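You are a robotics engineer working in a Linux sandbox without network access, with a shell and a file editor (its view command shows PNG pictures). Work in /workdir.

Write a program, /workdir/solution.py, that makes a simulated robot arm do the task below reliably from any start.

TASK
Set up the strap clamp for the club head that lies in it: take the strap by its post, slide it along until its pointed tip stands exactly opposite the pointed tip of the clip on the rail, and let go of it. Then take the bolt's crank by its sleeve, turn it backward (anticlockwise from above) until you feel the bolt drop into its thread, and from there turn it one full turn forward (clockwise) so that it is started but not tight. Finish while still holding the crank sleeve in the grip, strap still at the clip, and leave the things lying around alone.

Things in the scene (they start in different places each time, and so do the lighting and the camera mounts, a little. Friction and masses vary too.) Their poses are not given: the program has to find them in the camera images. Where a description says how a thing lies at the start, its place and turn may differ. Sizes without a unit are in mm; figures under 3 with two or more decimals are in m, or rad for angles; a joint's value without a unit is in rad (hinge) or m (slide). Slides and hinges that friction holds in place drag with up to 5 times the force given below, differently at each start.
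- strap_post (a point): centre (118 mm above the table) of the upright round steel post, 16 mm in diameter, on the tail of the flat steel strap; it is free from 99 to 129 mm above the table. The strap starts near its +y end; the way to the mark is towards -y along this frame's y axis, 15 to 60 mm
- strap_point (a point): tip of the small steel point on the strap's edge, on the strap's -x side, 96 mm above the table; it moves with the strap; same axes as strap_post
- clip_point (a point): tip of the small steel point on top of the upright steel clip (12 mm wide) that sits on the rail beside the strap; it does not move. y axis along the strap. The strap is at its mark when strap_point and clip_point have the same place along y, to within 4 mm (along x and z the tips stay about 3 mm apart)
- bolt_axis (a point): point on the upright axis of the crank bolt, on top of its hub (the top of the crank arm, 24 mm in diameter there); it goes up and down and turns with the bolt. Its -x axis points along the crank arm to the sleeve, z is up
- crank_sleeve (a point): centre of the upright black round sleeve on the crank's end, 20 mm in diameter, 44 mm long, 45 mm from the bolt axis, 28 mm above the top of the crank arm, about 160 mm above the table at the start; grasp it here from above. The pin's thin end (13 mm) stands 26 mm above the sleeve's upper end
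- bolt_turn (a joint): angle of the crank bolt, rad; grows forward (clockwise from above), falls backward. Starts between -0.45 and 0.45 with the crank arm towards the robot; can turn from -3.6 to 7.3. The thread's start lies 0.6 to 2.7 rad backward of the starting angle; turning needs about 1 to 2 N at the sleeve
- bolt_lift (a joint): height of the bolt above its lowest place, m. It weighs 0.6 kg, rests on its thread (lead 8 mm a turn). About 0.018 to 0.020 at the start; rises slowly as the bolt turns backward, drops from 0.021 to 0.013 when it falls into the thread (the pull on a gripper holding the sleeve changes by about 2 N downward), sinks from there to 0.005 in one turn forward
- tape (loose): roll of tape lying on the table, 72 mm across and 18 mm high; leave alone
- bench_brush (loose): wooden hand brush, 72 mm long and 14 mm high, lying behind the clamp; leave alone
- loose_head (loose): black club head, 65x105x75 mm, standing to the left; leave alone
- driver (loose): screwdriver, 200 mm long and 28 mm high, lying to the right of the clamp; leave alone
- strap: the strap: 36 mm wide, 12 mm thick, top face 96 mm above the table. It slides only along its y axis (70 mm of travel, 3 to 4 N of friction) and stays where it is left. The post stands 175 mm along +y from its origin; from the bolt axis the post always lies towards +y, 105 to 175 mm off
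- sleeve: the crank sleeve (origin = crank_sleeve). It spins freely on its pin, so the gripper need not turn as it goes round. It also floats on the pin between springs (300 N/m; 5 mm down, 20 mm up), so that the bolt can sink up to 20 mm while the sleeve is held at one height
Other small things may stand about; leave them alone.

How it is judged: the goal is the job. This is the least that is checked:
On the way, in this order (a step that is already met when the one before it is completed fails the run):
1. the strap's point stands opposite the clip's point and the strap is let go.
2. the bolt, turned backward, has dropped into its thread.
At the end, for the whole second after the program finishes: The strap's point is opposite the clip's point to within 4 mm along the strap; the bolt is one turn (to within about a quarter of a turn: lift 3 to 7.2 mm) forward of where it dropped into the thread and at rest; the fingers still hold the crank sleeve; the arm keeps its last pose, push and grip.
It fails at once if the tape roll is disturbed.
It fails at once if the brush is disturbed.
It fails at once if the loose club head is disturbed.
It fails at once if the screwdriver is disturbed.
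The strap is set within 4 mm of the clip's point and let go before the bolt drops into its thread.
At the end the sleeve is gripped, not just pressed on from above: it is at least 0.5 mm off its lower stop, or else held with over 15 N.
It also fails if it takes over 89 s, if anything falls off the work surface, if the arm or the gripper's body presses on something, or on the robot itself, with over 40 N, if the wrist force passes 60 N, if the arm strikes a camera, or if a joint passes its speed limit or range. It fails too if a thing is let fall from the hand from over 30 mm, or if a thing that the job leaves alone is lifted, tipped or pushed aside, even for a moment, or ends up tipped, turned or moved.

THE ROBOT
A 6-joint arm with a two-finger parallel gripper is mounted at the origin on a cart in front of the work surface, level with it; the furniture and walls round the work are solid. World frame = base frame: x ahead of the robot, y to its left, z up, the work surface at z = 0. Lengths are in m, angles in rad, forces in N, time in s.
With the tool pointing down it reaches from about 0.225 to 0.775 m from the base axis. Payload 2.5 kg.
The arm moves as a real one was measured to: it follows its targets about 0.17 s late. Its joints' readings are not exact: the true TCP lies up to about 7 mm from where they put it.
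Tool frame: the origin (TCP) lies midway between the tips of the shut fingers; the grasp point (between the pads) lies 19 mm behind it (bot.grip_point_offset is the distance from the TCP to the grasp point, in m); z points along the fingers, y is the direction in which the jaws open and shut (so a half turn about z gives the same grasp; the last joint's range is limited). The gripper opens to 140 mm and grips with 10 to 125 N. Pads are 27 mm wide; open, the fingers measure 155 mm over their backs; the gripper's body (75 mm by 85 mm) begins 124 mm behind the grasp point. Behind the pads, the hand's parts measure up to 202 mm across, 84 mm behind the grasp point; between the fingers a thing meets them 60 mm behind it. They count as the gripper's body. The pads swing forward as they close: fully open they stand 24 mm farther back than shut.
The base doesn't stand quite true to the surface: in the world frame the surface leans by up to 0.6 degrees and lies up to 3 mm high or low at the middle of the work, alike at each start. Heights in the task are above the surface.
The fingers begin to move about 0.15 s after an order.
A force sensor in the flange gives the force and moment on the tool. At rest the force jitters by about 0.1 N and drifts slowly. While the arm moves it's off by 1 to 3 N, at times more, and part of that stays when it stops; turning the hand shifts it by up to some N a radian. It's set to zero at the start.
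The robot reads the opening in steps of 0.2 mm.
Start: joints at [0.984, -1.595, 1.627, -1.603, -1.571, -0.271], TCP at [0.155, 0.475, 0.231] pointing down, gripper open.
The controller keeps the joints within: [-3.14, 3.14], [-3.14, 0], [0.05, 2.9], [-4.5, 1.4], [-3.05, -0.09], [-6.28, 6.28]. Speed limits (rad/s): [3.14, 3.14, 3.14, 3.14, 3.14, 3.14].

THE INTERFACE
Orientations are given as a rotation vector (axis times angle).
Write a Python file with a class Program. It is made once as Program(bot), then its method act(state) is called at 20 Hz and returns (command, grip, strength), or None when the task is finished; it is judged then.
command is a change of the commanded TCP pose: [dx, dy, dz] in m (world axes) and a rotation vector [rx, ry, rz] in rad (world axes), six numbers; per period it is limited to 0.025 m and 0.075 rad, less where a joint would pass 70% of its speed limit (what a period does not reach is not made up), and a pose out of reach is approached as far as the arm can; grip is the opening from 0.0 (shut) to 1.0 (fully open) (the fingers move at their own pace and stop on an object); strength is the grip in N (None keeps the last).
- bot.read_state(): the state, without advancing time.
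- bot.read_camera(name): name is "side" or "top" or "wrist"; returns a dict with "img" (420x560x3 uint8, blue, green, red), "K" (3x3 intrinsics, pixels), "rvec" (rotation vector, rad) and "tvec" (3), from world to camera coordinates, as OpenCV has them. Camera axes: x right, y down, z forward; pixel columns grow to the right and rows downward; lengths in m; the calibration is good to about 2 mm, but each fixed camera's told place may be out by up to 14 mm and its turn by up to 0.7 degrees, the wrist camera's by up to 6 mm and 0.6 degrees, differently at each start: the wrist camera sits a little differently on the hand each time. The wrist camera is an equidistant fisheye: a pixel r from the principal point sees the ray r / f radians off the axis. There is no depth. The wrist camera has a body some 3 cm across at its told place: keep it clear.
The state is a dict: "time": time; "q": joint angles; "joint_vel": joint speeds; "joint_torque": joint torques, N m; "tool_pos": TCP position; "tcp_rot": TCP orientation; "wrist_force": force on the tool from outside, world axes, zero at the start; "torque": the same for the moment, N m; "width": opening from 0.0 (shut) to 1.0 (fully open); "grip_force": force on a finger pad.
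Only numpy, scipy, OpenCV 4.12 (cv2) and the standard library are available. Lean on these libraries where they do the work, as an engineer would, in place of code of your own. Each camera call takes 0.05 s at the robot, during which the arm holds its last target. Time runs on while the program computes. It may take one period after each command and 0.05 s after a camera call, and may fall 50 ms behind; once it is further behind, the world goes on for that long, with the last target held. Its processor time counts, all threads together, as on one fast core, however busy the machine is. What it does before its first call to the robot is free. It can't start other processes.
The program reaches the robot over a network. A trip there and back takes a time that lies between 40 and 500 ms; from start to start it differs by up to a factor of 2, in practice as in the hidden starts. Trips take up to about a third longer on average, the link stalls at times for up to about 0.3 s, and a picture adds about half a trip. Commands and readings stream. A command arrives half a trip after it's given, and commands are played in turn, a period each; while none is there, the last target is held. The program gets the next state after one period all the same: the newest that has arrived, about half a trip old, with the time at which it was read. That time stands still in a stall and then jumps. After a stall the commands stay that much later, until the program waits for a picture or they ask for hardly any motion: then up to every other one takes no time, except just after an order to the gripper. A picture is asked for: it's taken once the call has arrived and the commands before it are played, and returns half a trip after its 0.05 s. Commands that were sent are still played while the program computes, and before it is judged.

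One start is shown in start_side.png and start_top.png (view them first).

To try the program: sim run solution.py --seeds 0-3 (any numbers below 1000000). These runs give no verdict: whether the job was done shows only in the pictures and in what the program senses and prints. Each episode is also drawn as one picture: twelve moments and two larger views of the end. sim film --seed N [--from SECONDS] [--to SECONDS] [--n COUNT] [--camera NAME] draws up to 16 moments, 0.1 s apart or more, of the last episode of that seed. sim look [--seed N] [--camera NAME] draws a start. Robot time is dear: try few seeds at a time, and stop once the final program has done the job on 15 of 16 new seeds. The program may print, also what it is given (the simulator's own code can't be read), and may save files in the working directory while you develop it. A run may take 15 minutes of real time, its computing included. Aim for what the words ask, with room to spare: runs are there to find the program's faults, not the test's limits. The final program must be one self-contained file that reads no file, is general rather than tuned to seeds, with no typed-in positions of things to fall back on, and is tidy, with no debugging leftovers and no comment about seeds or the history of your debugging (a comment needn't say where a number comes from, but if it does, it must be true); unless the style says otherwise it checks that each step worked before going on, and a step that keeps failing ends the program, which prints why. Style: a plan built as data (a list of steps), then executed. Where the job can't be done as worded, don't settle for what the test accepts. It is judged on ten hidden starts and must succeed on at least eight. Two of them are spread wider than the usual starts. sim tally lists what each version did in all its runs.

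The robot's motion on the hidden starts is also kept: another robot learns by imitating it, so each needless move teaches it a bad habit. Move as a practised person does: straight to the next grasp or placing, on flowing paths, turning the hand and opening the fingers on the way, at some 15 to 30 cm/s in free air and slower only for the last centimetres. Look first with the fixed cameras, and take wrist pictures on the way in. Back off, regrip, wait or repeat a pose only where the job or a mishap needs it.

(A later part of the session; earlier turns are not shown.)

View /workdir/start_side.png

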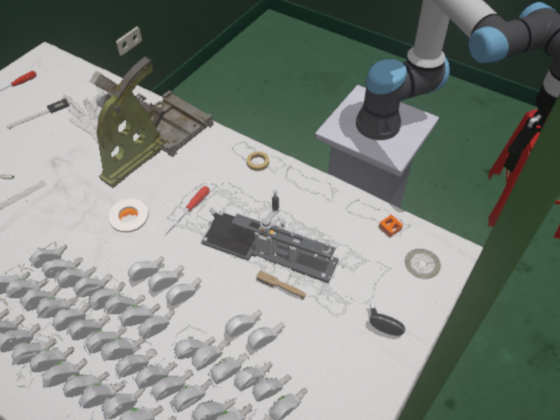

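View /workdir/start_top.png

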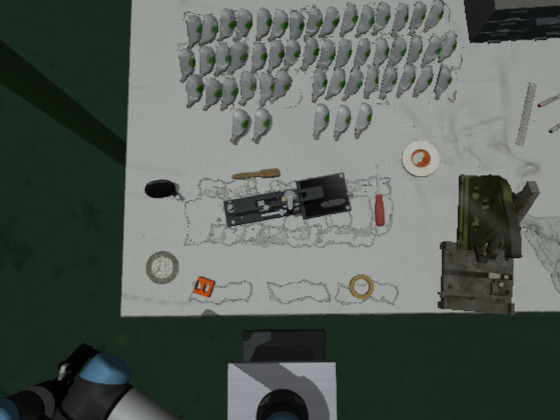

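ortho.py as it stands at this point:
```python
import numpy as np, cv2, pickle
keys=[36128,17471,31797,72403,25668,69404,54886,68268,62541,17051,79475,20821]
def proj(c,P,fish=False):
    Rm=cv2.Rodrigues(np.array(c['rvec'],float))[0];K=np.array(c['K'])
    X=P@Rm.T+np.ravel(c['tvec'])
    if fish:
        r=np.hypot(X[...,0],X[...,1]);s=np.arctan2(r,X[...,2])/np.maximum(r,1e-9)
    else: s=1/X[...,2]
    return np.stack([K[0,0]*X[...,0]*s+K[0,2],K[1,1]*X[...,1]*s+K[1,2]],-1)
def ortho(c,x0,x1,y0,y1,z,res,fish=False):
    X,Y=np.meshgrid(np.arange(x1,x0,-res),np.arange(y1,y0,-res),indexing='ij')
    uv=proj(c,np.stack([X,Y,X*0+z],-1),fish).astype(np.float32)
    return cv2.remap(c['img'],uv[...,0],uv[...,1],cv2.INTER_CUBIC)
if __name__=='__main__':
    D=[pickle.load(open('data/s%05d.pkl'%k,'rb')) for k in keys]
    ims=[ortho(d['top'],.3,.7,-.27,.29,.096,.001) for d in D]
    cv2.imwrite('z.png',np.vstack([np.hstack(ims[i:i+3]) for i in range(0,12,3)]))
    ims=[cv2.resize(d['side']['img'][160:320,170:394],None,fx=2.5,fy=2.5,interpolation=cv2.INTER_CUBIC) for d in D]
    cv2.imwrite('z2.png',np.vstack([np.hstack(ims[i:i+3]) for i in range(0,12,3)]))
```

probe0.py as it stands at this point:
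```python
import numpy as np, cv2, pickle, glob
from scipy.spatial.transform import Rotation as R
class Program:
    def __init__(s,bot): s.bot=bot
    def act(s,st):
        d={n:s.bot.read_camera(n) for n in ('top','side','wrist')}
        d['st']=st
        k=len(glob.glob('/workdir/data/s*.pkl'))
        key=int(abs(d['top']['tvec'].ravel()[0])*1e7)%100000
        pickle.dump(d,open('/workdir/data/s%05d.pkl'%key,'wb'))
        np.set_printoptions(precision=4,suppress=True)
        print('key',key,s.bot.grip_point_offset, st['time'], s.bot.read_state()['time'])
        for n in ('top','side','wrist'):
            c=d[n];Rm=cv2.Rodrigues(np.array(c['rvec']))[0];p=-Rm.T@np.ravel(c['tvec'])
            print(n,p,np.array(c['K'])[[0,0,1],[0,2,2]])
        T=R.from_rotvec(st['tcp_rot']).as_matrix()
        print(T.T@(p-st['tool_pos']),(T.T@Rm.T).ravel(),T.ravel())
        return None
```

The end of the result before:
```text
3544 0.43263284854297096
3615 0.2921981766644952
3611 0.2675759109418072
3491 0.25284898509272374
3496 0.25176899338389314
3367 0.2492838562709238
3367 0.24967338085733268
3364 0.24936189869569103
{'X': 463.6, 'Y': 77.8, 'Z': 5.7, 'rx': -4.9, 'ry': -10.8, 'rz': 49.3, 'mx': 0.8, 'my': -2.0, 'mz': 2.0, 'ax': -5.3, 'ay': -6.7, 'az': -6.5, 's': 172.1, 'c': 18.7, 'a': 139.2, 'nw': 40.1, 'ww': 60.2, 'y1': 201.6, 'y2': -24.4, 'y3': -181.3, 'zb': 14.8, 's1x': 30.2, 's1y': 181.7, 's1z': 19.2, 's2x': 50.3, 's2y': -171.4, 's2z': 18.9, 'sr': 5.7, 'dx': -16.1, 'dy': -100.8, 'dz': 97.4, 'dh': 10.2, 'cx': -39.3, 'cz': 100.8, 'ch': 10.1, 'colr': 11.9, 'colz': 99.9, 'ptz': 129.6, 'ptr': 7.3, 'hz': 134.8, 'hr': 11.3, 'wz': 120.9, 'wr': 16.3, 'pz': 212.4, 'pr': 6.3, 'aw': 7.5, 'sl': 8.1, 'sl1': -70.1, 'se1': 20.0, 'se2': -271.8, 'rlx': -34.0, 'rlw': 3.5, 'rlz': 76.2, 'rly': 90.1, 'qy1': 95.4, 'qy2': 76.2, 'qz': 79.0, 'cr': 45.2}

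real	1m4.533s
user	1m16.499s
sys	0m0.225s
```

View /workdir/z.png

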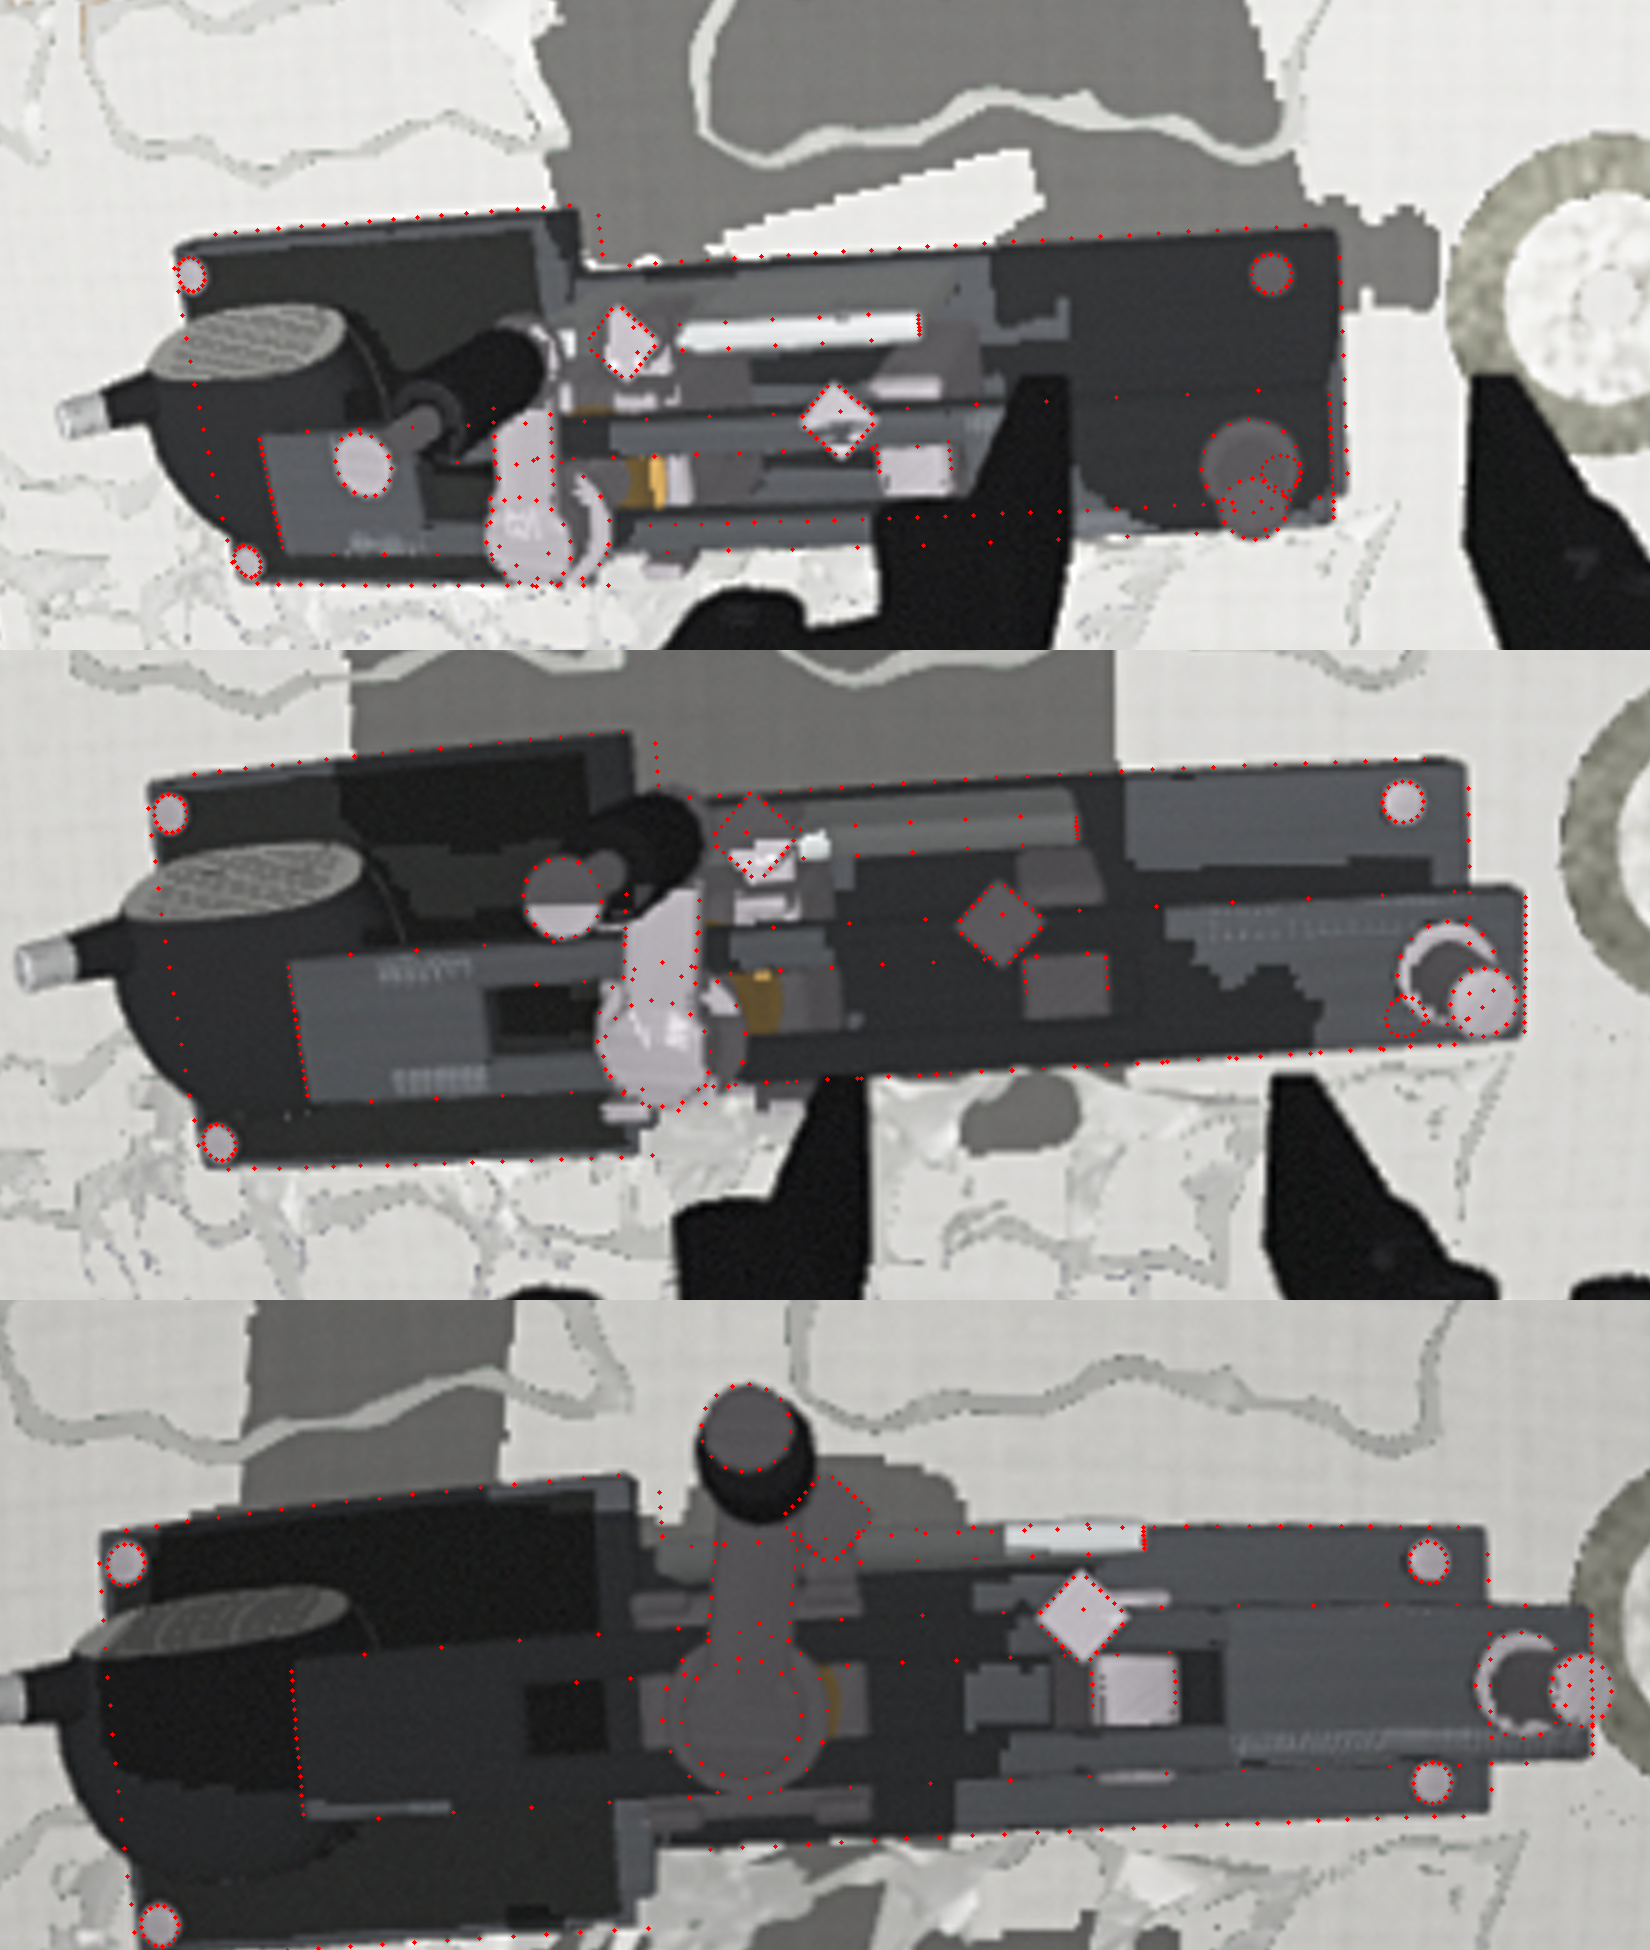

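```bash
cd /workdir; cat > solution.py <<'E'
"""Set the strap of a strap clamp at its clip, then start the crank bolt in its thread.

The clamp is found by fitting an edge model of it to the top picture and then to
wrist pictures. The job itself is the list PLAN at the end of this file.
"""
from collections import namedtuple

import cv2
import numpy as np
from scipy.interpolate import BPoly
from scipy.optimize import least_squares
from scipy.spatial.transform import Rotation

cv2.setNumThreads(1)

MM = 1e-3
PERIOD = 0.05
UP = np.array([0.0, 0.0, 1.0])


class StepFailed(Exception):
    """A step of the plan did not work, and trying again did not or would not help."""


# ---------------------------------------------------------------- shapes
# Shapes are written in mm. An edge is a table with one row per sample: place (3, in m),
# tangent (3), and the shade on its left seen from above compared with that on its right.

BRIGHTER, DARKER, EITHER = 1, -1, 0


def line(start, end, shade, count):
    start, way = np.asarray(start, float), np.subtract(end, start)
    places = start + np.linspace(0, 1, count + 2)[1:-1, None] * way
    tangents = np.tile(way / np.linalg.norm(way), (count, 1))
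    return np.c_[places * MM, tangents, np.full(count, shade)]


def outline(corners, z, shade, count):
    return np.vstack([line((*a, z), (*b, z), shade, count) for a, b in zip(corners, corners[1:])])


def circle(x, y, z, radius, shade, count=16):
    t = np.linspace(0, 2 * np.pi, count, endpoint=False)
    places = np.c_[x + radius * np.cos(t), y + radius * np.sin(t), np.full(count, z)]
    return np.c_[places * MM, -np.sin(t), np.cos(t), np.zeros(count), np.full(count, shade)]


def diamond(x, y, z, shade):
    return outline([(x + 10, y), (x, y + 10), (x - 10, y), (x, y - 10), (x + 10, y)], z, shade, 8)


def box(xs, ys, zs):
    return np.array([(x, y, z) for x in xs for y in ys for z in zs]) * MM


def cylinder(x, y, zs, radius):
    return np.vstack([circle(x, y, z, radius, EITHER, 12)[:, :3] for z in zs])


# ---------------------------------------------------------------- pictures

class View:
    """A picture with its calibration; `offset` moves the camera along its own axes."""

    def __init__(self, shot, fisheye, offset=0.0):
        self.image = shot["img"].astype(np.float32)
        self.grey = cv2.cvtColor(self.image, cv2.COLOR_BGR2GRAY)
        self.K = np.asarray(shot["K"], float)
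        self.rotation = Rotation.from_rotvec(np.ravel(shot["rvec"])).as_matrix()
        self.shift = np.ravel(shot["tvec"]) - offset
        self.eye = -self.shift @ self.rotation
        self.fisheye = fisheye

    def project(self, points):
        x, y, z = np.moveaxis(points @ self.rotation.T + self.shift, -1, 0)
        off_axis = np.maximum(np.hypot(x, y), 1e-9)
        scale = np.arctan2(off_axis, z) / off_axis if self.fisheye else 1 / z
        return np.stack([self.K[0, 0] * x * scale + self.K[0, 2],
                         self.K[1, 1] * y * scale + self.K[1, 2]], -1)

    def project_edges(self, edges):
        """Pixels of the samples, and unit normals towards their left."""
        pixels = self.project(edges[..., :3])
        along = self.project(edges[..., :3] + 0.1 * MM * edges[..., 3:6]) - pixels
        along /= np.linalg.norm(along, axis=-1, keepdims=True)
        return pixels, along[..., ::-1] * (1, -1)

    @staticmethod
    def sample(image, pixels):
        return cv2.remap(image, pixels.astype(np.float32), None, cv2.INTER_LINEAR)

    def support(self, candidates, blur):
        """How well the picture shows each sample of each candidate set of edges, -1 to 1.

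        The measure saturates, so that a faint edge in shadow counts much like a lit one.
        """
        pixels, normals = self.project_edges(candidates)
        smooth = cv2.GaussianBlur(self.image, (0, 0), blur)
        gx, gy = (self.sample(cv2.Sobel(smooth, -1, *order, scale=1 / 8), pixels)
                  for order in ((1, 0), (0, 1)))
        nx, ny = np.split(normals.astype(np.float32), 2, axis=-1)
        across, along = gx * nx + gy * ny, gx * ny - gy * nx
        agree, differ = (np.einsum("ijk,ijk->ij", g, g) for g in (across, along))
        score = (agree - differ) / (agree + differ + 2.0 / blur ** 2)
        wrong_way = np.einsum("ijk->ij", across) * candidates[..., 6] < 0
        return np.where(wrong_way, 0.0, score * score * score)

    def snap(self, edges, reach):
        """For each sample, the best step in shade within `reach` pixels: place, normal, found."""
        pixels, normals = self.project_edges(edges)
        offsets = np.arange(-reach - 0.5, reach + 0.6, 0.25)
        rays = pixels[:, None] + offsets[:, None] * normals[:, None]
        shades = cv2.remap(cv2.GaussianBlur(self.grey, (0, 0), 0.6), rays.astype(np.float32),
                           None, cv2.INTER_CUBIC, borderMode=cv2.BORDER_REPLICATE)
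        steps, offsets = shades[:, 4:] - shades[:, :-4], offsets[3:-3]
        steps = np.where(edges[:, 6:] == EITHER, abs(steps), steps * edges[:, 6:])
        inner = steps[:, 1:-1]
        peak = (inner >= steps[:, :-2]) & (inner >= steps[:, 2:]) & (inner > 2.5)
        merit = np.sqrt(inner * peak) * np.exp(-(offsets / reach) ** 2)
        return pixels + offsets[merit.argmax(1), None] * normals, normals, peak.any(1)

    def fit(self, edges_of, guess, spread, reaches):
        """Adjust `guess` (trusted to `spread`; 0 holds it) until edges_of(it) meets the picture.

        Returns the result and the share of the samples that lie on an edge of the picture.
        """
        basis = np.diag(spread)[np.flatnonzero(spread)]
        change = np.zeros(len(basis))
        for reach in reaches:
            goals, normals, found = self.snap(edges_of(guess + change @ basis), reach)

            def misses(trial):
                pixels = self.project(edges_of(guess + trial @ basis)[:, :3])
                return np.r_[((pixels - goals) * normals).sum(1)[found], 0.5 * trial]

            result = least_squares(misses, change, loss="soft_l1", f_scale=0.15 * reach, max_nfev=4)
            change = result.x
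        return guess + change @ basis, np.sum(abs(result.fun[:-len(basis)]) < 0.8) / len(found)


# ---------------------------------------------------------------- the hand in the wrist picture

def tool_to_world(state):
    return Rotation.from_rotvec(state["tcp_rot"]).as_matrix(), np.asarray(state["tool_pos"])


def wrist_camera_offset(shot, state):
    """Where the wrist camera really sits, from how it sees the tips of the fully open fingers."""
    tips = []
    for side in (1, -1):
        corners = np.array([(-13.5, 70, -44), (-13.5, 70, -24), (13.5, 70, -24),
                            (13.5, 76.3, -24), (13.5, 76.3, -44)]) * (1, side, 1)
        tips += [line(a, b, side * BRIGHTER, 10) for a, b in zip(corners, corners[1:])]
    tips = np.vstack(tips)
    rotation, origin = tool_to_world(state)
    view = View(shot, fisheye=True)

    def edges_of(offset):
        places = tips[:, :3] @ rotation.T + origin - offset @ view.rotation
        return np.c_[places, tips[:, 3:6] @ rotation.T, tips[:, 6]]

    grid = box(range(-10, 11, 2), range(-10, 11, 2), [0])
    scores = view.support(np.array([edges_of(offset) for offset in grid]), 1.5).mean(1)
    offset, share = view.fit(edges_of, grid[scores.argmax()], np.full(3, 5 * MM), (7, 4, 2))
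    if share < 0.4:
        raise StepFailed("the wrist camera does not show the fingertips")
    return offset


def hand_solids(state):
    """Convex solids round the pads and their linkage, in the world."""
    half, tip = 70 * state["width"], -24 * state["width"] ** 2.5
    solids = [box((-15, 15), (side * (half - 1), side * (half + 9)), (tip, tip - 70))
              for side in (1, -1)]
    solids += [box((-22, 22), (side * half, side * (half + 60)), (tip - 60, -145))
               for side in (1, -1)]
    solids.append(box((-38, 38), (-45, 45), (-143, -180)))
    rotation, origin = tool_to_world(state)
    return [solid @ rotation.T + origin for solid in solids]


# ---------------------------------------------------------------- the clamp
# Clamp frame: origin on the table under the bolt, y along the strap towards its post, z up.
# The strap's shapes are measured from its post, the clip's from its point, the crank's
# from the top of its hub.

BASE, STRAP, CLIP, CRANK = range(4)
POINT_FROM_POST = 100 * MM
CRANK_RADIUS = 45 * MM
HUB_HEIGHT = 133.5 * MM
LEAD = 8 * MM

BASE_CORNERS = [(-40, 200), (-40, -30), (-60, -30), (-60, -180), (60, -180),
                (60, -30), (40, -30), (40, 200), (-40, 200)]
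EDGES = {
    BASE: [*(circle(x, y, 19, 5.7, BRIGHTER, 12)                                  # screws
             for x, y in ((30, 180), (-30, 180), (50, -170), (-50, -170))),
           line((-30.5, 20, 76), (-30.5, 89.5, 76), BRIGHTER, 8),                 # rail
           line((-30.5, 89.5, 76), (-37.5, 89.5, 76), BRIGHTER, 3)],
    STRAP: [diamond(-16, -POINT_FROM_POST / MM, 97, BRIGHTER),
            circle(0, 0, 99, 11.9, BRIGHTER),                                     # post's collar
            circle(0, 0, 129, 7.4, BRIGHTER),                                     # post's top
            outline([(18, -270), (18, 20), (-18, 20), (-18, -270), (18, -270)], 96, EITHER, 10)],
    CLIP: [diamond(-39, 0, 100, EITHER)],
    CRANK: [circle(0, 0, 0, 11.4, BRIGHTER),                                      # hub
            circle(0, 0, -14, 16.2, BRIGHTER),                                    # flange
            line((-12, 7.5, 0), (-36, 7.5, 0), BRIGHTER, 6),                      # arm
            line((-36, -7.5, 0), (-12, -7.5, 0), BRIGHTER, 6),
            circle(-45, 0, 76.5, 6.3, EITHER, 24)],                               # pin's end
}
SOLIDS = [
    (STRAP, box((-18, 18), (-270, 20), (84, 96))),
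    (STRAP, cylinder(0, 0, (101, 129), 8)),
    (CRANK, cylinder(0, 0, (-17, -14), 16)),
    (CRANK, cylinder(0, 0, (-12, 0), 12)),
    (CRANK, box((-54, 0), (-8, 8), (-8, 0))),
    (CRANK, cylinder(-45, 0, (4, 50), 10.5)),
    (CRANK, cylinder(-45, 0, (72, 76), 6.5)),
]


class Clamp(namedtuple("Clamp", "x y z roll pitch yaw post clip turn hub", defaults=(0.0,) * 10)):
    """Pose of the clamp; y of its post and clip; the crank's angle and the height of its hub."""

    @property
    def axes(self):
        return Rotation.from_euler("xyz", [self.roll, self.pitch, self.yaw]).as_matrix()

    @property
    def gap(self):
        """How far the strap's point still has to go towards -y."""
        return self.post - POINT_FROM_POST - self.clip

    def frames(self):
        """Rotation and origin of each part in the world."""
        axes, origin = self.axes, np.array(self[:3])
        cos, sin = np.cos(self.turn), np.sin(self.turn)
        clockwise = np.array([[cos, sin, 0], [-sin, cos, 0], [0, 0, 1]])
        return {BASE: (axes, origin),
                STRAP: (axes, origin + self.post * axes[:, 1]),
                CLIP: (axes, origin + self.clip * axes[:, 1]),
                CRANK: (axes @ clockwise, origin + self.hub * axes[:, 2])}

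    def point(self, part, place):
        """World position of a place given in mm on a part."""
        rotation, origin = self.frames()[part]
        return origin + rotation @ place * MM

    def place(self, edges):
        """Put edges, given by part, into the world as one table."""
        frames = self.frames()
        return np.vstack([np.hstack([rows[:, :3] @ frames[part][0].T + frames[part][1],
                                     rows[:, 3:6] @ frames[part][0].T, rows[:, 6:]])
                          for part, rows in edges.items()])

    def silhouettes(self, part, eye):
        """The edges of a part that depend on where it is seen from."""
        rotation, origin = self.frames()[part]
        x, y, _ = (eye - origin) @ rotation / MM
        if part == BASE:
            for a, b in zip(BASE_CORNERS, BASE_CORNERS[1:]):
                flank_shows = (b[0] - a[0]) * (y - a[1]) < (b[1] - a[1]) * (x - a[0])
                count = 3 + int(np.hypot(*np.subtract(a, b)) / 15)
                yield outline([a, b], 0 if flank_shows else 15, DARKER, count)
        if part == CRANK:
            aside = 10 * np.array([-y, x + 45]) / np.hypot(x + 45, y)
            for side in (1, -1):
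                flank = (-45, 0) + side * aside
                yield line((*flank, 12), (*flank, 48), side * DARKER, 8)

    def visible(self, view, parts, hand=()):
        """The edges of `parts` that lie in the picture and behind nothing, by part."""
        frames = self.frames()
        solids = [solid @ frames[part][0].T + frames[part][1] for part, solid in SOLIDS]
        covers = sorted(((solid[:, 2].min(), solid) for solid in solids), key=lambda c: c[0])
        cover_height = np.full(view.grey.shape, -1.0, np.float32)
        for height, solid in covers + [(1.0, solid) for solid in hand]:
            hull = cv2.convexHull(view.project(solid).round().astype(np.int32))
            cv2.fillConvexPoly(cover_height, hull, height)
        edges = {}
        for part in parts:
            rows = np.vstack([*EDGES[part], *self.silhouettes(part, view.eye)])
            places = self.place({part: rows})[:, :3]
            cover = cv2.remap(cover_height, view.project(places[None]).astype(np.float32), None,
                              cv2.INTER_NEAREST, borderValue=1.0)[0]
            edges[part] = rows[places[:, 2] > cover]
        return edges

    def scan(self, view, edges, field, values, blur):
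        """The picture's support for each of `values` of one field."""
        if not sum(map(len, edges.values())):
            return np.zeros(len(values))
        candidates = [self._replace(**{field: value}).place(edges) for value in values]
        return view.support(np.array(candidates), blur).sum(1)

    def search(self, view, part, field, values, hand=()):
        """The clamp with one field set to the best supported of `values`."""
        scores = self.scan(view, self.visible(view, [part], hand), field, values, 0.8)
        return self._replace(**{field: values[scores.argmax()]})

    def search_place(self, view, reach, hand):
        """The clamp moved over the table, by up to `reach` mm, to where the picture shows it."""
        steps = np.arange(-reach, reach + 1, 3)
        shifts = box(steps, steps, [0])
        edges = self.place(self.visible(view, [BASE, STRAP, CRANK], hand))
        candidates = edges + np.pad(shifts, ((0, 0), (0, 4)))[:, None]
        dx, dy, _ = shifts[view.support(candidates, 1.5).sum(1).argmax()]
        return self._replace(x=self.x + dx, y=self.y + dy)

    def refine(self, view, spread, reaches, hand=()):
        """The clamp fitted to the picture, and the share of its edges that were found."""
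        edges = self.visible(view, [BASE, STRAP, CRANK], hand)
        values, share = view.fit(lambda trial: Clamp(*trial).place(edges),
                                 np.array(self), np.array(spread), reaches)
        return Clamp(*values), share


POST_PLACES = np.arange(140, 180, 1.0) * MM
CLIP_PLACES = np.arange(0, 66, 0.5) * MM
START_TURNS = np.arange(-0.7, 0.71, 0.025)


def find_clamp(view):
    """Find the dark T-shaped base in a plan view of the arm's reach, then fit the whole clamp."""
    cell, half = 5 * MM, 46
    xs, ys = np.arange(0.05, 1.0, cell), np.arange(-0.6, 0.6, cell)
    table = np.stack([*np.meshgrid(xs, ys), np.full((len(ys), len(xs)), 15 * MM)], -1)
    plan = view.sample(view.grey, view.project(table))
    matches = []
    for yaw in np.arange(-0.9, 0.91, 0.04):
        corners = np.array(BASE_CORNERS) @ Rotation.from_euler("z", yaw).as_matrix()[:2, :2].T
        base = np.zeros((2 * half + 1,) * 2, np.float32)
        cv2.fillPoly(base, [np.int32(16 * (corners * MM / cell + half))], 1.0, shift=4)
        rim = cv2.dilate(base, np.ones((7, 7), np.uint8)) - base
        contrast = cv2.matchTemplate(plan, rim / rim.sum() - base / base.sum(), cv2.TM_CCORR)
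        _, score, _, (column, row) = cv2.minMaxLoc(contrast)
        matches.append((score, xs[column + half], ys[row + half], yaw))
    _, x, y, yaw = max(matches)
    clamp = Clamp(x=x, y=y, yaw=yaw, post=POST_PLACES.mean(), hub=HUB_HEIGHT)
    clamp, _ = clamp.refine(view, Clamp(x=5 * MM, y=5 * MM, yaw=0.05), (3, 2))
    clamp = clamp.search(view, STRAP, "post", POST_PLACES).search(view, CRANK, "turn", START_TURNS)
    return clamp.refine(view, Clamp(x=3 * MM, y=3 * MM, yaw=0.02, post=2 * MM, turn=0.1), (1.5,))


# ---------------------------------------------------------------- the program

OPEN = 0.35                     # finger opening round the post and the sleeve
STROKE = 140 * MM
GRIP_FORCE = 30.0
BUMP_FORCE = 15.0               # N; more than this in free air is a collision
JAM_FORCE = 35.0                # N; more than this while holding a part is a jam
FIT_SHARE = 0.45                # share of the model's edges that a good fit finds at least
TRIES = 3

LOOKOUT = (-25, 15, 185)        # TCP places: mm on the strap ...
POST_GRASP = (0, 0, 110)
SLEEVE_GRASP = (-45, 0, 16)     # ... and on the crank
OVER_PIN = (-45, 0, 92)


def eased(duration):
    """The share of a move done after each period, starting and ending at rest."""
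    count = max(int(np.ceil(duration / PERIOD)), 6)
    return 0.5 - 0.5 * np.cos(np.pi * np.arange(1, count + 1) / count)


class Program:
    def __init__(self, bot):
        self.bot = bot
        self.state = None
        self.target = self.heading = None       # commanded TCP place, and direction of its x axis
        self.opening = 1.0
        self.camera_offset = None
        self.clamp = None
        self.clip_votes = np.zeros(len(CLIP_PLACES))
        self.free_force = np.zeros(3)           # the sensor's reading with nothing touched
        self.centre = self.bearing = None       # the TCP's circle round the bolt
        self.drop_bearing = None
        self.commands = self.run()

    def act(self, state):
        self.state = state
        return next(self.commands, None)

    def run(self):
        rotation, self.target = tool_to_world(self.state)
        self.heading = np.arctan2(rotation[1, 0], rotation[0, 0])
        for name, step, settings in PLAN:
            try:
                yield from step(self, **settings)
            except StepFailed as reason:
                print(f"Stopped at '{name}': {reason}.")
                return
        print("Done: the strap is at the clip and the bolt is one turn into its thread.")

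    # ---- moving and feeling

    @property
    def position(self):
        return np.asarray(self.state["tool_pos"])

    @property
    def force(self):
        return self.state["wrist_force"] - self.free_force

    def command(self, target, turn=0.0):
        move = np.r_[target - self.target, 0.0, 0.0, turn]
        self.target, self.heading = target, self.heading + turn
        return move, self.opening, GRIP_FORCE

    def hold(self, duration):
        for _ in range(round(duration / PERIOD)):
            yield self.command(self.target)

    def wait_until(self, condition, timeout):
        for _ in range(round(timeout / PERIOD)):
            if condition():
                break
            yield self.command(self.target)
        return condition()

    def arrive(self, tolerance):
        return self.wait_until(lambda: np.linalg.norm(self.position - self.target) < tolerance, 0.8)

    def guard(self, limit):
        if np.linalg.norm(self.force) > limit:
            raise StepFailed(f"the hand met {np.linalg.norm(self.force):.0f} N of resistance")

    def travel(self, points, speed):
        """Follow the Bezier curve from here by `points`, lining the jaws up with the strap."""
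        curve = BPoly(np.array([self.target, *points])[:, None], [0, 1])
        length = np.linalg.norm(np.diff(curve(np.linspace(0, 1, 30)), axis=0), axis=1).sum()
        turn = np.pi + self.clamp.yaw - self.heading
        shares = eased(max(length / speed, abs(turn) / 0.85))
        for share, step in zip(shares, np.diff(shares, prepend=0.0)):
            self.guard(BUMP_FORCE)
            yield self.command(curve(share), turn * step)

    def holds(self, diameter):
        return self.state["grip_force"] > 0.5 * GRIP_FORCE and \
            abs(self.state["width"] * STROKE - diameter) < 3 * MM

    def hand_bearing(self):
        """Where the hand really is on its circle, counted like the commanded bearing."""
        x, y, _ = self.position - self.centre
        return self.bearing + np.angle(complex(x, y) * np.exp(-1j * self.bearing))

    def crank(self, bearing):
        """One period round the bolt; the circle's centre gives way to radial force."""
        self.guard(JAM_FORCE)
        outward = (self.position - self.centre) * (1, 1, 0) / CRANK_RADIUS
        self.centre = self.centre + GIVE * PERIOD * (self.force @ outward) * outward
        self.bearing = bearing
        spoke = CRANK_RADIUS * np.array([np.cos(bearing), np.sin(bearing), 0.0])
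        return self.command(self.centre + spoke)

    # ---- looking

    def wrist_view(self):
        view = View(self.bot.read_camera("wrist"), True, self.camera_offset)
        self.state = self.bot.read_state()
        return view, hand_solids(self.state)

    def look(self, fit):
        """Update the clamp with fit(), which takes a picture; try again if the fit is poor."""
        for _ in range(TRIES):
            clamp, share = fit()
            if share >= FIT_SHARE:
                self.clamp = clamp
                return
            yield from self.hold(0.1)
        raise StepFailed(f"the picture shows only {share:.0%} of the clamp's edges")

    def fit_strap(self, first=False):
        view, hand = self.wrist_view()
        clamp = self.clamp
        if first:
            clamp = clamp.search_place(view, 39, hand)
            clamp, _ = clamp.refine(view, LOOSE._replace(turn=0.0), (5, 3), hand)
            clamp = clamp.search(view, STRAP, "post", POST_PLACES, hand)
            clamp = clamp.search(view, CRANK, "turn", START_TURNS, hand)
        else:
            clamp = clamp.search(view, STRAP, "post", clamp.post + np.arange(-8, 9) * MM, hand)
        clamp, share = clamp.refine(view, LOOSE if first else CLOSE, (3, 2, 1.5), hand)
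        if share >= FIT_SHARE:
            self.clip_votes += clamp.scan(view, {CLIP: EDGES[CLIP][0]}, "clip", CLIP_PLACES, 0.7)
        return clamp._replace(clip=CLIP_PLACES[self.clip_votes.argmax()]), share

    def fit_crank(self):
        view, hand = self.wrist_view()
        x, y, _ = (self.position - self.clamp.point(CRANK, (0, 0, 0))) @ self.clamp.axes
        clamp = self.clamp._replace(turn=np.arctan2(y, -x))
        clamp, _ = clamp.refine(view, CLOSE._replace(hub=0.0), (4, 2), hand)
        clamp = clamp.search(view, CRANK, "hub", HUB_HEIGHT + np.arange(-19, 5, 0.5) * MM, hand)
        return clamp.refine(view, CLOSE._replace(hub=2 * MM), (2, 1.5), hand)

    # ---- the steps

    def survey(self):
        yield from self.look(lambda: find_clamp(View(self.bot.read_camera("top"), False)))
        self.camera_offset = wrist_camera_offset(self.bot.read_camera("wrist"), self.state)

    def reach_post(self, speed, final_speed):
        self.opening = OPEN
        lookout = self.clamp.point(STRAP, LOOKOUT)
        above = lookout + 0.15 * (self.target - lookout) + 40 * MM * UP
        yield from self.travel([above, lookout], speed)
        yield from self.look(lambda: self.fit_strap(first=True))
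        grasp = self.clamp.point(STRAP, POST_GRASP)
        yield from self.travel([grasp + 50 * MM * UP, grasp + 30 * MM * UP, grasp], final_speed)

    def grip(self, diameter):
        yield from self.arrive(4 * MM)
        self.opening = 0.0
        yield from self.hold(0.25)
        self.free_force = np.array(self.state["wrist_force"])
        if not (yield from self.wait_until(lambda: self.holds(diameter), 2.5)):
            raise StepFailed(f"the fingers stopped at {self.state['width'] * STROKE / MM:.0f} mm")

    def slide_strap(self, speed, tolerance):
        yield from self.look(self.fit_strap)
        for _ in range(TRIES):
            along, gap = self.clamp.axes[:, 1], self.clamp.gap
            for step in np.diff(eased(abs(gap) / speed + 0.2), prepend=0.0):
                self.guard(JAM_FORCE)
                sideways = self.force - (self.force @ along) * along
                yield self.command(self.target - step * gap * along + GIVE * PERIOD * sideways)
            yield from self.hold(0.2)
            self.clamp = self.clamp._replace(post=self.clamp.post - gap)
            yield from self.look(self.fit_strap)
            if abs(self.clamp.gap) < tolerance:
                return
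        raise StepFailed(f"the points stay {self.clamp.gap / MM:.1f} mm apart")

    def let_go(self):
        self.opening = OPEN
        if not (yield from self.wait_until(lambda: self.state["width"] > 0.5 * OPEN, 2.0)):
            raise StepFailed("the fingers do not open")

    def reach_sleeve(self, speed, final_speed):
        over = self.clamp.point(CRANK, OVER_PIN)
        risen = np.r_[self.target[:2], over[2] + 20 * MM]
        yield from self.travel([risen, over + 45 * MM * UP, over], speed)
        yield from self.look(self.fit_strap)
        grasp = self.clamp.point(CRANK, SLEEVE_GRASP)
        yield from self.travel([grasp + 40 * MM * UP, grasp], final_speed)

    def turn_back(self, rate):
        yield from self.look(self.fit_crank)
        self.bearing = np.pi + self.clamp.yaw - self.clamp.turn
        self.centre = self.target - CRANK_RADIUS * np.array(
            [np.cos(self.bearing), np.sin(self.bearing), 0.0])
        start, speed = self.bearing, 0.0
        while self.bearing < start + 2.95:
            speed = min(speed + 3.0 * PERIOD, rate)
            yield self.crank(self.bearing + speed * PERIOD)
        yield from self.hold(0.3)
        yield from self.look(self.fit_crank)
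        self.drop_bearing = start + 1.65

    def turn_forward(self, angle, rate):
        start, way = self.bearing, self.drop_bearing - angle - self.bearing
        for share in eased(abs(way) / rate):
            yield self.crank(start + share * way)
        yield from self.hold(0.3)
        yield from self.look(self.fit_crank)


GIVE = 0.1 * MM                 # m/s for each N that pushes the hand off its path
LOOSE = Clamp(5 * MM, 5 * MM, 5 * MM, 0.005, 0.005, 0.02, post=3 * MM, turn=0.1, hub=0.5 * MM)
CLOSE = Clamp(2 * MM, 2 * MM, 1 * MM, 0.002, 0.002, 0.005, post=3 * MM, turn=0.05, hub=0.3 * MM)

PLAN = [
    ("find the clamp", Program.survey, {}),
    ("reach for the post", Program.reach_post, {"speed": 0.22, "final_speed": 0.10}),
    ("grip the post", Program.grip, {"diameter": 16 * MM}),
    ("slide the strap to the clip", Program.slide_strap, {"speed": 0.05, "tolerance": 1.5 * MM}),
    ("let go of the post", Program.let_go, {}),
    ("reach for the sleeve", Program.reach_sleeve, {"speed": 0.18, "final_speed": 0.10}),
    ("grip the sleeve", Program.grip, {"diameter": 20 * MM}),
    ("turn back until the bolt drops", Program.turn_back, {"rate": 0.8}),
    ("turn one turn forward", Program.turn_forward, {"angle": 2 * np.pi, "rate": 1.4}),
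]
E
cat > devtail.py <<'E'

# ---- development logging
import pickle as _pk, time as _tm
_P=Program
class _Bot:
    def __init__(s,b,L): s.b=b;s.L=L
    def read_state(s): return s.b.read_state()
    def read_camera(s,n):
        c=s.b.read_camera(n);s.L['shots'].append(dict(c,name=n,st=s.b.read_state()));s.t=_tm.process_time();return c
class Program(_P):
    def __init__(s,bot):
        s.L=dict(shots=[],log=[]);_P.__init__(s,_Bot(bot,s.L))
    def look(s,fit):
        def f():
            c,sh=fit();s.L['shots'][-1].update(clamp=tuple(c),share=sh,off=s.camera_offset,votes=s.clip_votes.copy())
            print('t%.1f cpu%.2f sh%.2f'%(s.state['time'],_tm.process_time()-s.bot.t,sh),' '.join('%s=%.1f'%(k,v*1e3) for k,v in c._asdict().items()),'gap %.1f'%(c.gap*1e3));return c,sh
        return _P.look(s,f)
    def act(s,st):
        r=_P.act(s,st)
        g=s.commands.gi_frame
        s.L['log'].append(dict(st,target=s.target,bearing=s.bearing,centre=s.centre,free=s.free_force,drop=s.drop_bearing,step=g.f_locals.get('name') if g else None))
        if r is None:
            key=int(abs(np.ravel(s.L['shots'][0]['tvec'])[0])*1e7)%100000;print('key',key,'off',np.round(s.camera_offset*1e3,1),'w',st['width']*140,'g',st['grip_force'])
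            _pk.dump(s.L,open('/workdir/data/r%05d.pkl'%key,'wb'))
        return r
E
cat > t0.py <<'E'
from solution import *
from ortho import keys
import pickle,time
ims=[]
for k in keys:
    d=pickle.load(open('data/s%05d.pkl'%k,'rb'));t=time.process_time();v=View(d['top'],False);c,sh=find_clamp(v);t1=time.process_time()
    print(k,np.round(np.array(c)[[0,1,5,6,8]]*1e3),round(sh,2),round(t1-t,2),(wrist_camera_offset(d['wrist'],d['st'])*1e3).round(1),round(time.process_time()-t1,2))
    im=cv2.resize(d['top']['img'],None,fx=4,fy=4,interpolation=cv2.INTER_CUBIC)
    for p in v.project(c.place(c.visible(v,[0,1,3]))[:,:3]):cv2.circle(im,tuple((p*4+1.5).round().astype(int)),1,(0,0,255),-1)
    x,y=(v.project(np.array(c[:3]))*4).astype(int);ims.append(im[y-160:y+160,x-310:x+290])
cv2.imwrite('z.png',np.vstack([np.hstack(ims[i:i+3]) for i in range(0,12,3)]))
E
python3 t0.py
```

View /workdir/z.png

```text
36128 [ 544.   19. -299.  163.   44.] 0.89 0.11 [-0.8 -3.   2.5] 0.03
17471 [ 446.  108.  267.  172. -134.] 0.86 0.08 [ 4.7 -2.2  2.3] 0.03
31797 [ 632.    8. -249.  161.  175.] 0.87 0.06 [-0.3 -3.8  0.3] 0.02
72403 [459.  67.  51. 171. 213.] 0.87 0.09 [ 0.7 -0.1  4.4] 0.03
25668 [ 517.   71. -262.  160.  408.] 0.91 0.1 [ 0.5  2.8 -2.5] 0.03
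69404 [ 631.   31. -136.  168.  -11.] 0.9 0.1 [-0.7  5.2  0.5] 0.04
54886 [ 529.  -43.  -69.  175. -210.] 0.91 0.09 [-1.  -1.1  6. ] 0.03
68268 [ 491.   -4. -158.  160.  243.] 0.86 0.09 [ 2.  -0.3  3.1] 0.03
62541 [439. 163. 167. 171.  84.] 0.93 0.08 [ 2.6 -1.5  2.9] 0.03
17051 [538. -21. 159. 170. 204.] 0.92 0.1 [-1.9  0.5  3.5] 0.03
79475 [ 631.   83. -215.  172.  179.] 0.92 0.08 [ 4.7 -2.  -1.7] 0.03
20821 [ 446.  -93. -281.  166.   49.] 0.88 0.09 [-1.7 -3.8 -0.9] 0.03
```

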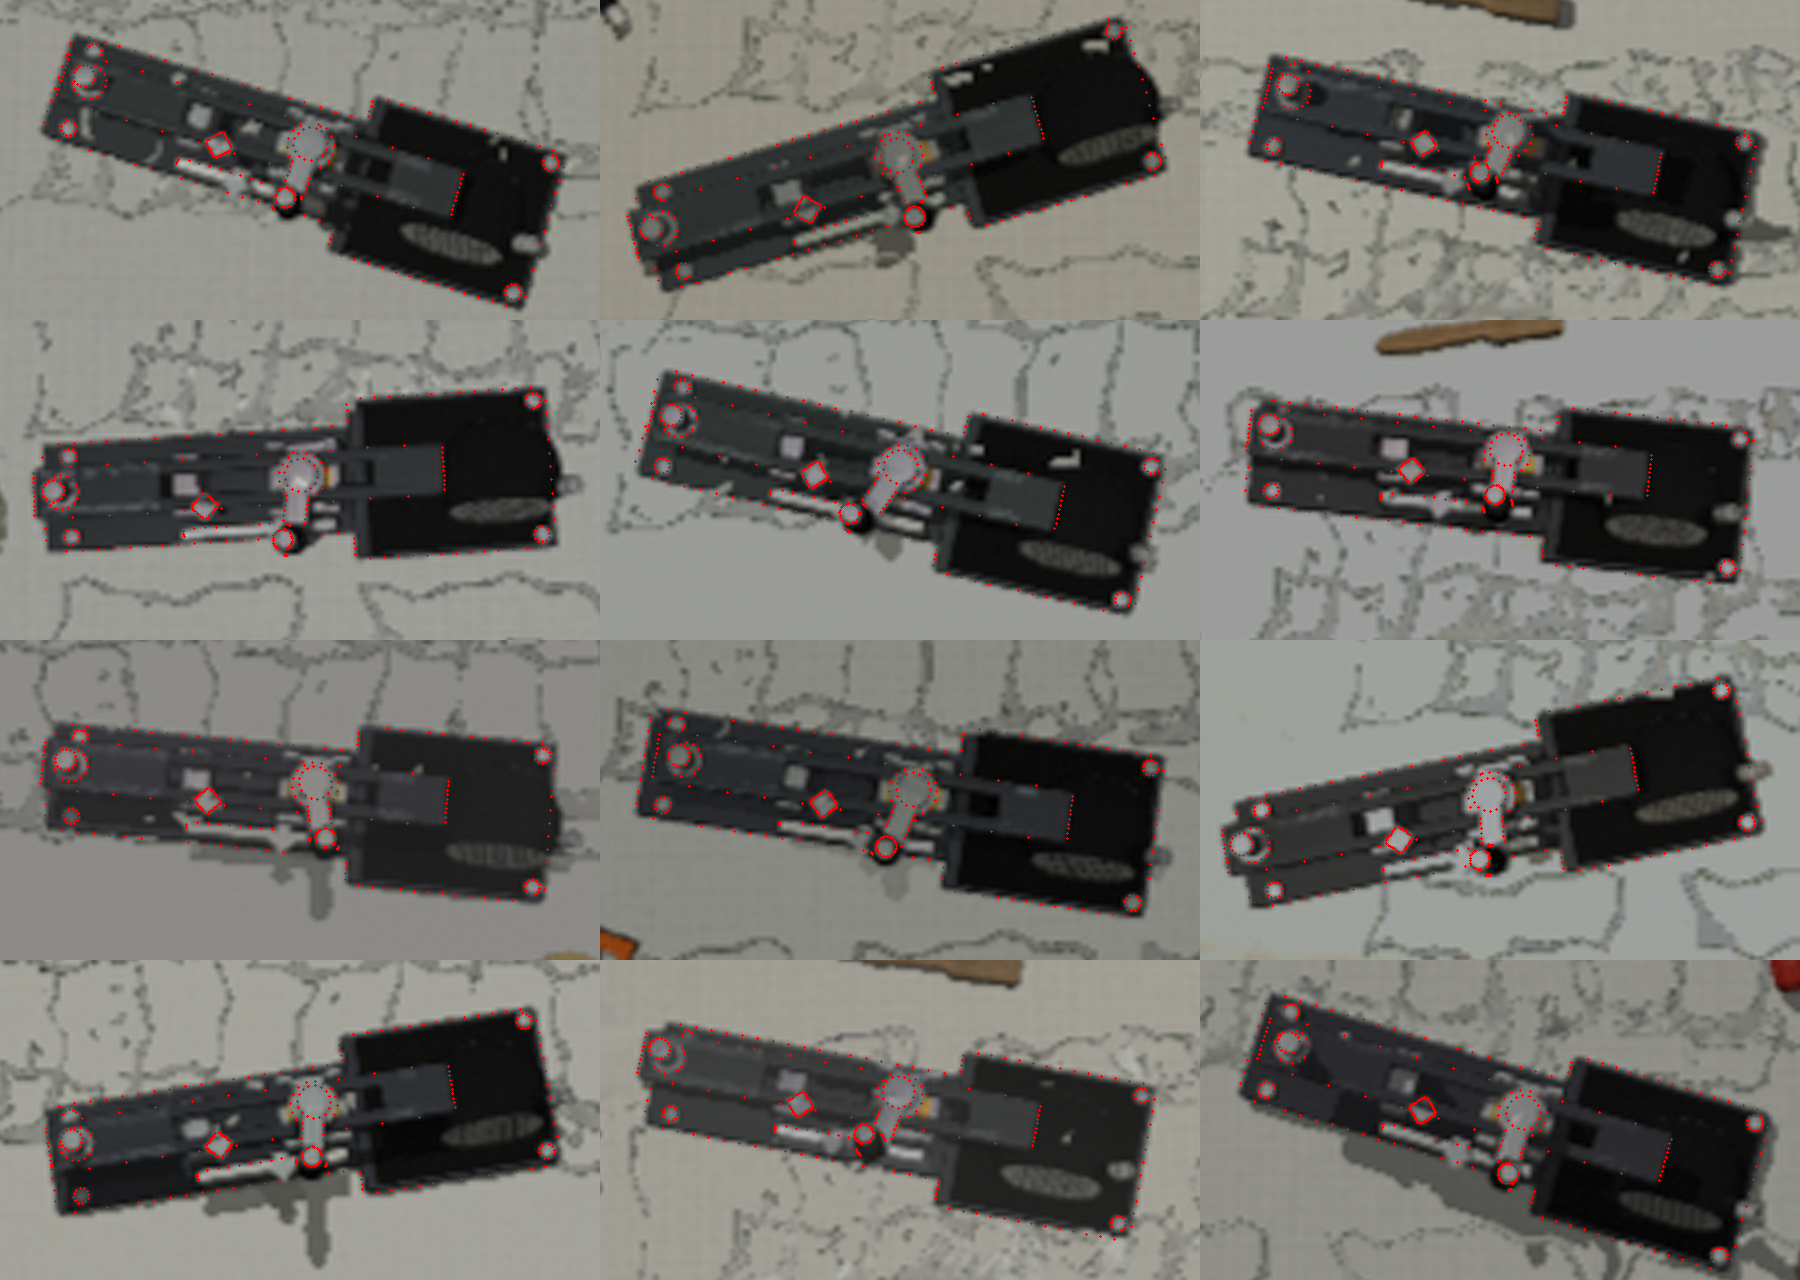

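```bash
cd /workdir; cat > t1.py <<'E'
from solution import *
import pickle,time
d=pickle.load(open('data/s72403.pkl','rb'));c0,_=find_clamp(View(d['top'],False));off=wrist_camera_offset(d['wrist'],d['st'])
class B:
    def read_camera(s,n):return s.c
    def read_state(s):return s.c['st']
for c in pickle.load(open('data/survey.pkl','rb')):
    b=B();b.c=c;p=Program(b);p.clamp=c0._replace(x=c0.x+.015,y=c0.y-.01);p.camera_offset=off;t=time.process_time()
    k,sh=p.fit_strap(True);v=p.clip_votes
    print(np.round(np.array(k)*1e3,1).tolist(),round(sh,2),round(time.process_time()-t,2),v.max().round(1),v[abs(CLIP_PLACES-k.clip)>.003].max().round(1))
E
python3 t1.py
```

```text
[466.3, 77.6, 3.6, -11.6, -17.5, 54.6, 170.9, 18.0, 133.8, 134.2] 0.9 0.17 15.3 6.0
[465.5, 77.7, 3.0, -12.9, -16.0, 53.9, 170.9, 18.0, 138.5, 134.6] 0.85 0.17 9.4 2.6
[465.3, 78.2, 3.2, -13.1, -16.0, 53.8, 170.7, 18.0, 133.6, 134.7] 0.88 0.16 12.8 2.4
[465.4, 76.8, 2.6, -11.8, -15.3, 54.2, 171.0, 18.0, 137.6, 133.3] 0.9 0.17 9.3 7.1
[465.2, 75.9, 2.9, -15.5, -16.7, 53.9, 170.6, 9.0, 137.2, 133.4] 0.81 0.14 6.5 6.1
[464.8, 76.2, 1.9, -13.1, -13.0, 54.8, 171.1, 18.5, 146.5, 134.0] 0.82 0.18 10.9 3.3
[465.4, 76.5, 4.7, -10.8, -25.5, 55.4, 170.8, 18.5, 152.6, 133.5] 0.98 0.11 12.6 3.1
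[464.1, 75.2, 1.1, -15.0, -14.4, 54.1, 170.4, 18.5, 143.3, 133.7] 0.87 0.15 8.0 7.1
[465.7, 79.4, 2.4, -3.1, -17.5, 54.9, 171.2, 19.0, 142.2, 124.6] 0.83 0.15 18.1 1.9
[465.8, 80.1, 1.0, 0.6, -17.9, 52.9, 171.0, 18.0, 143.4, 134.1] 0.85 0.15 19.3 3.1
[465.2, 80.3, 1.0, 1.6, -19.0, 53.0, 170.8, 18.0, 133.1, 134.3] 0.84 0.13 21.4 3.3
```

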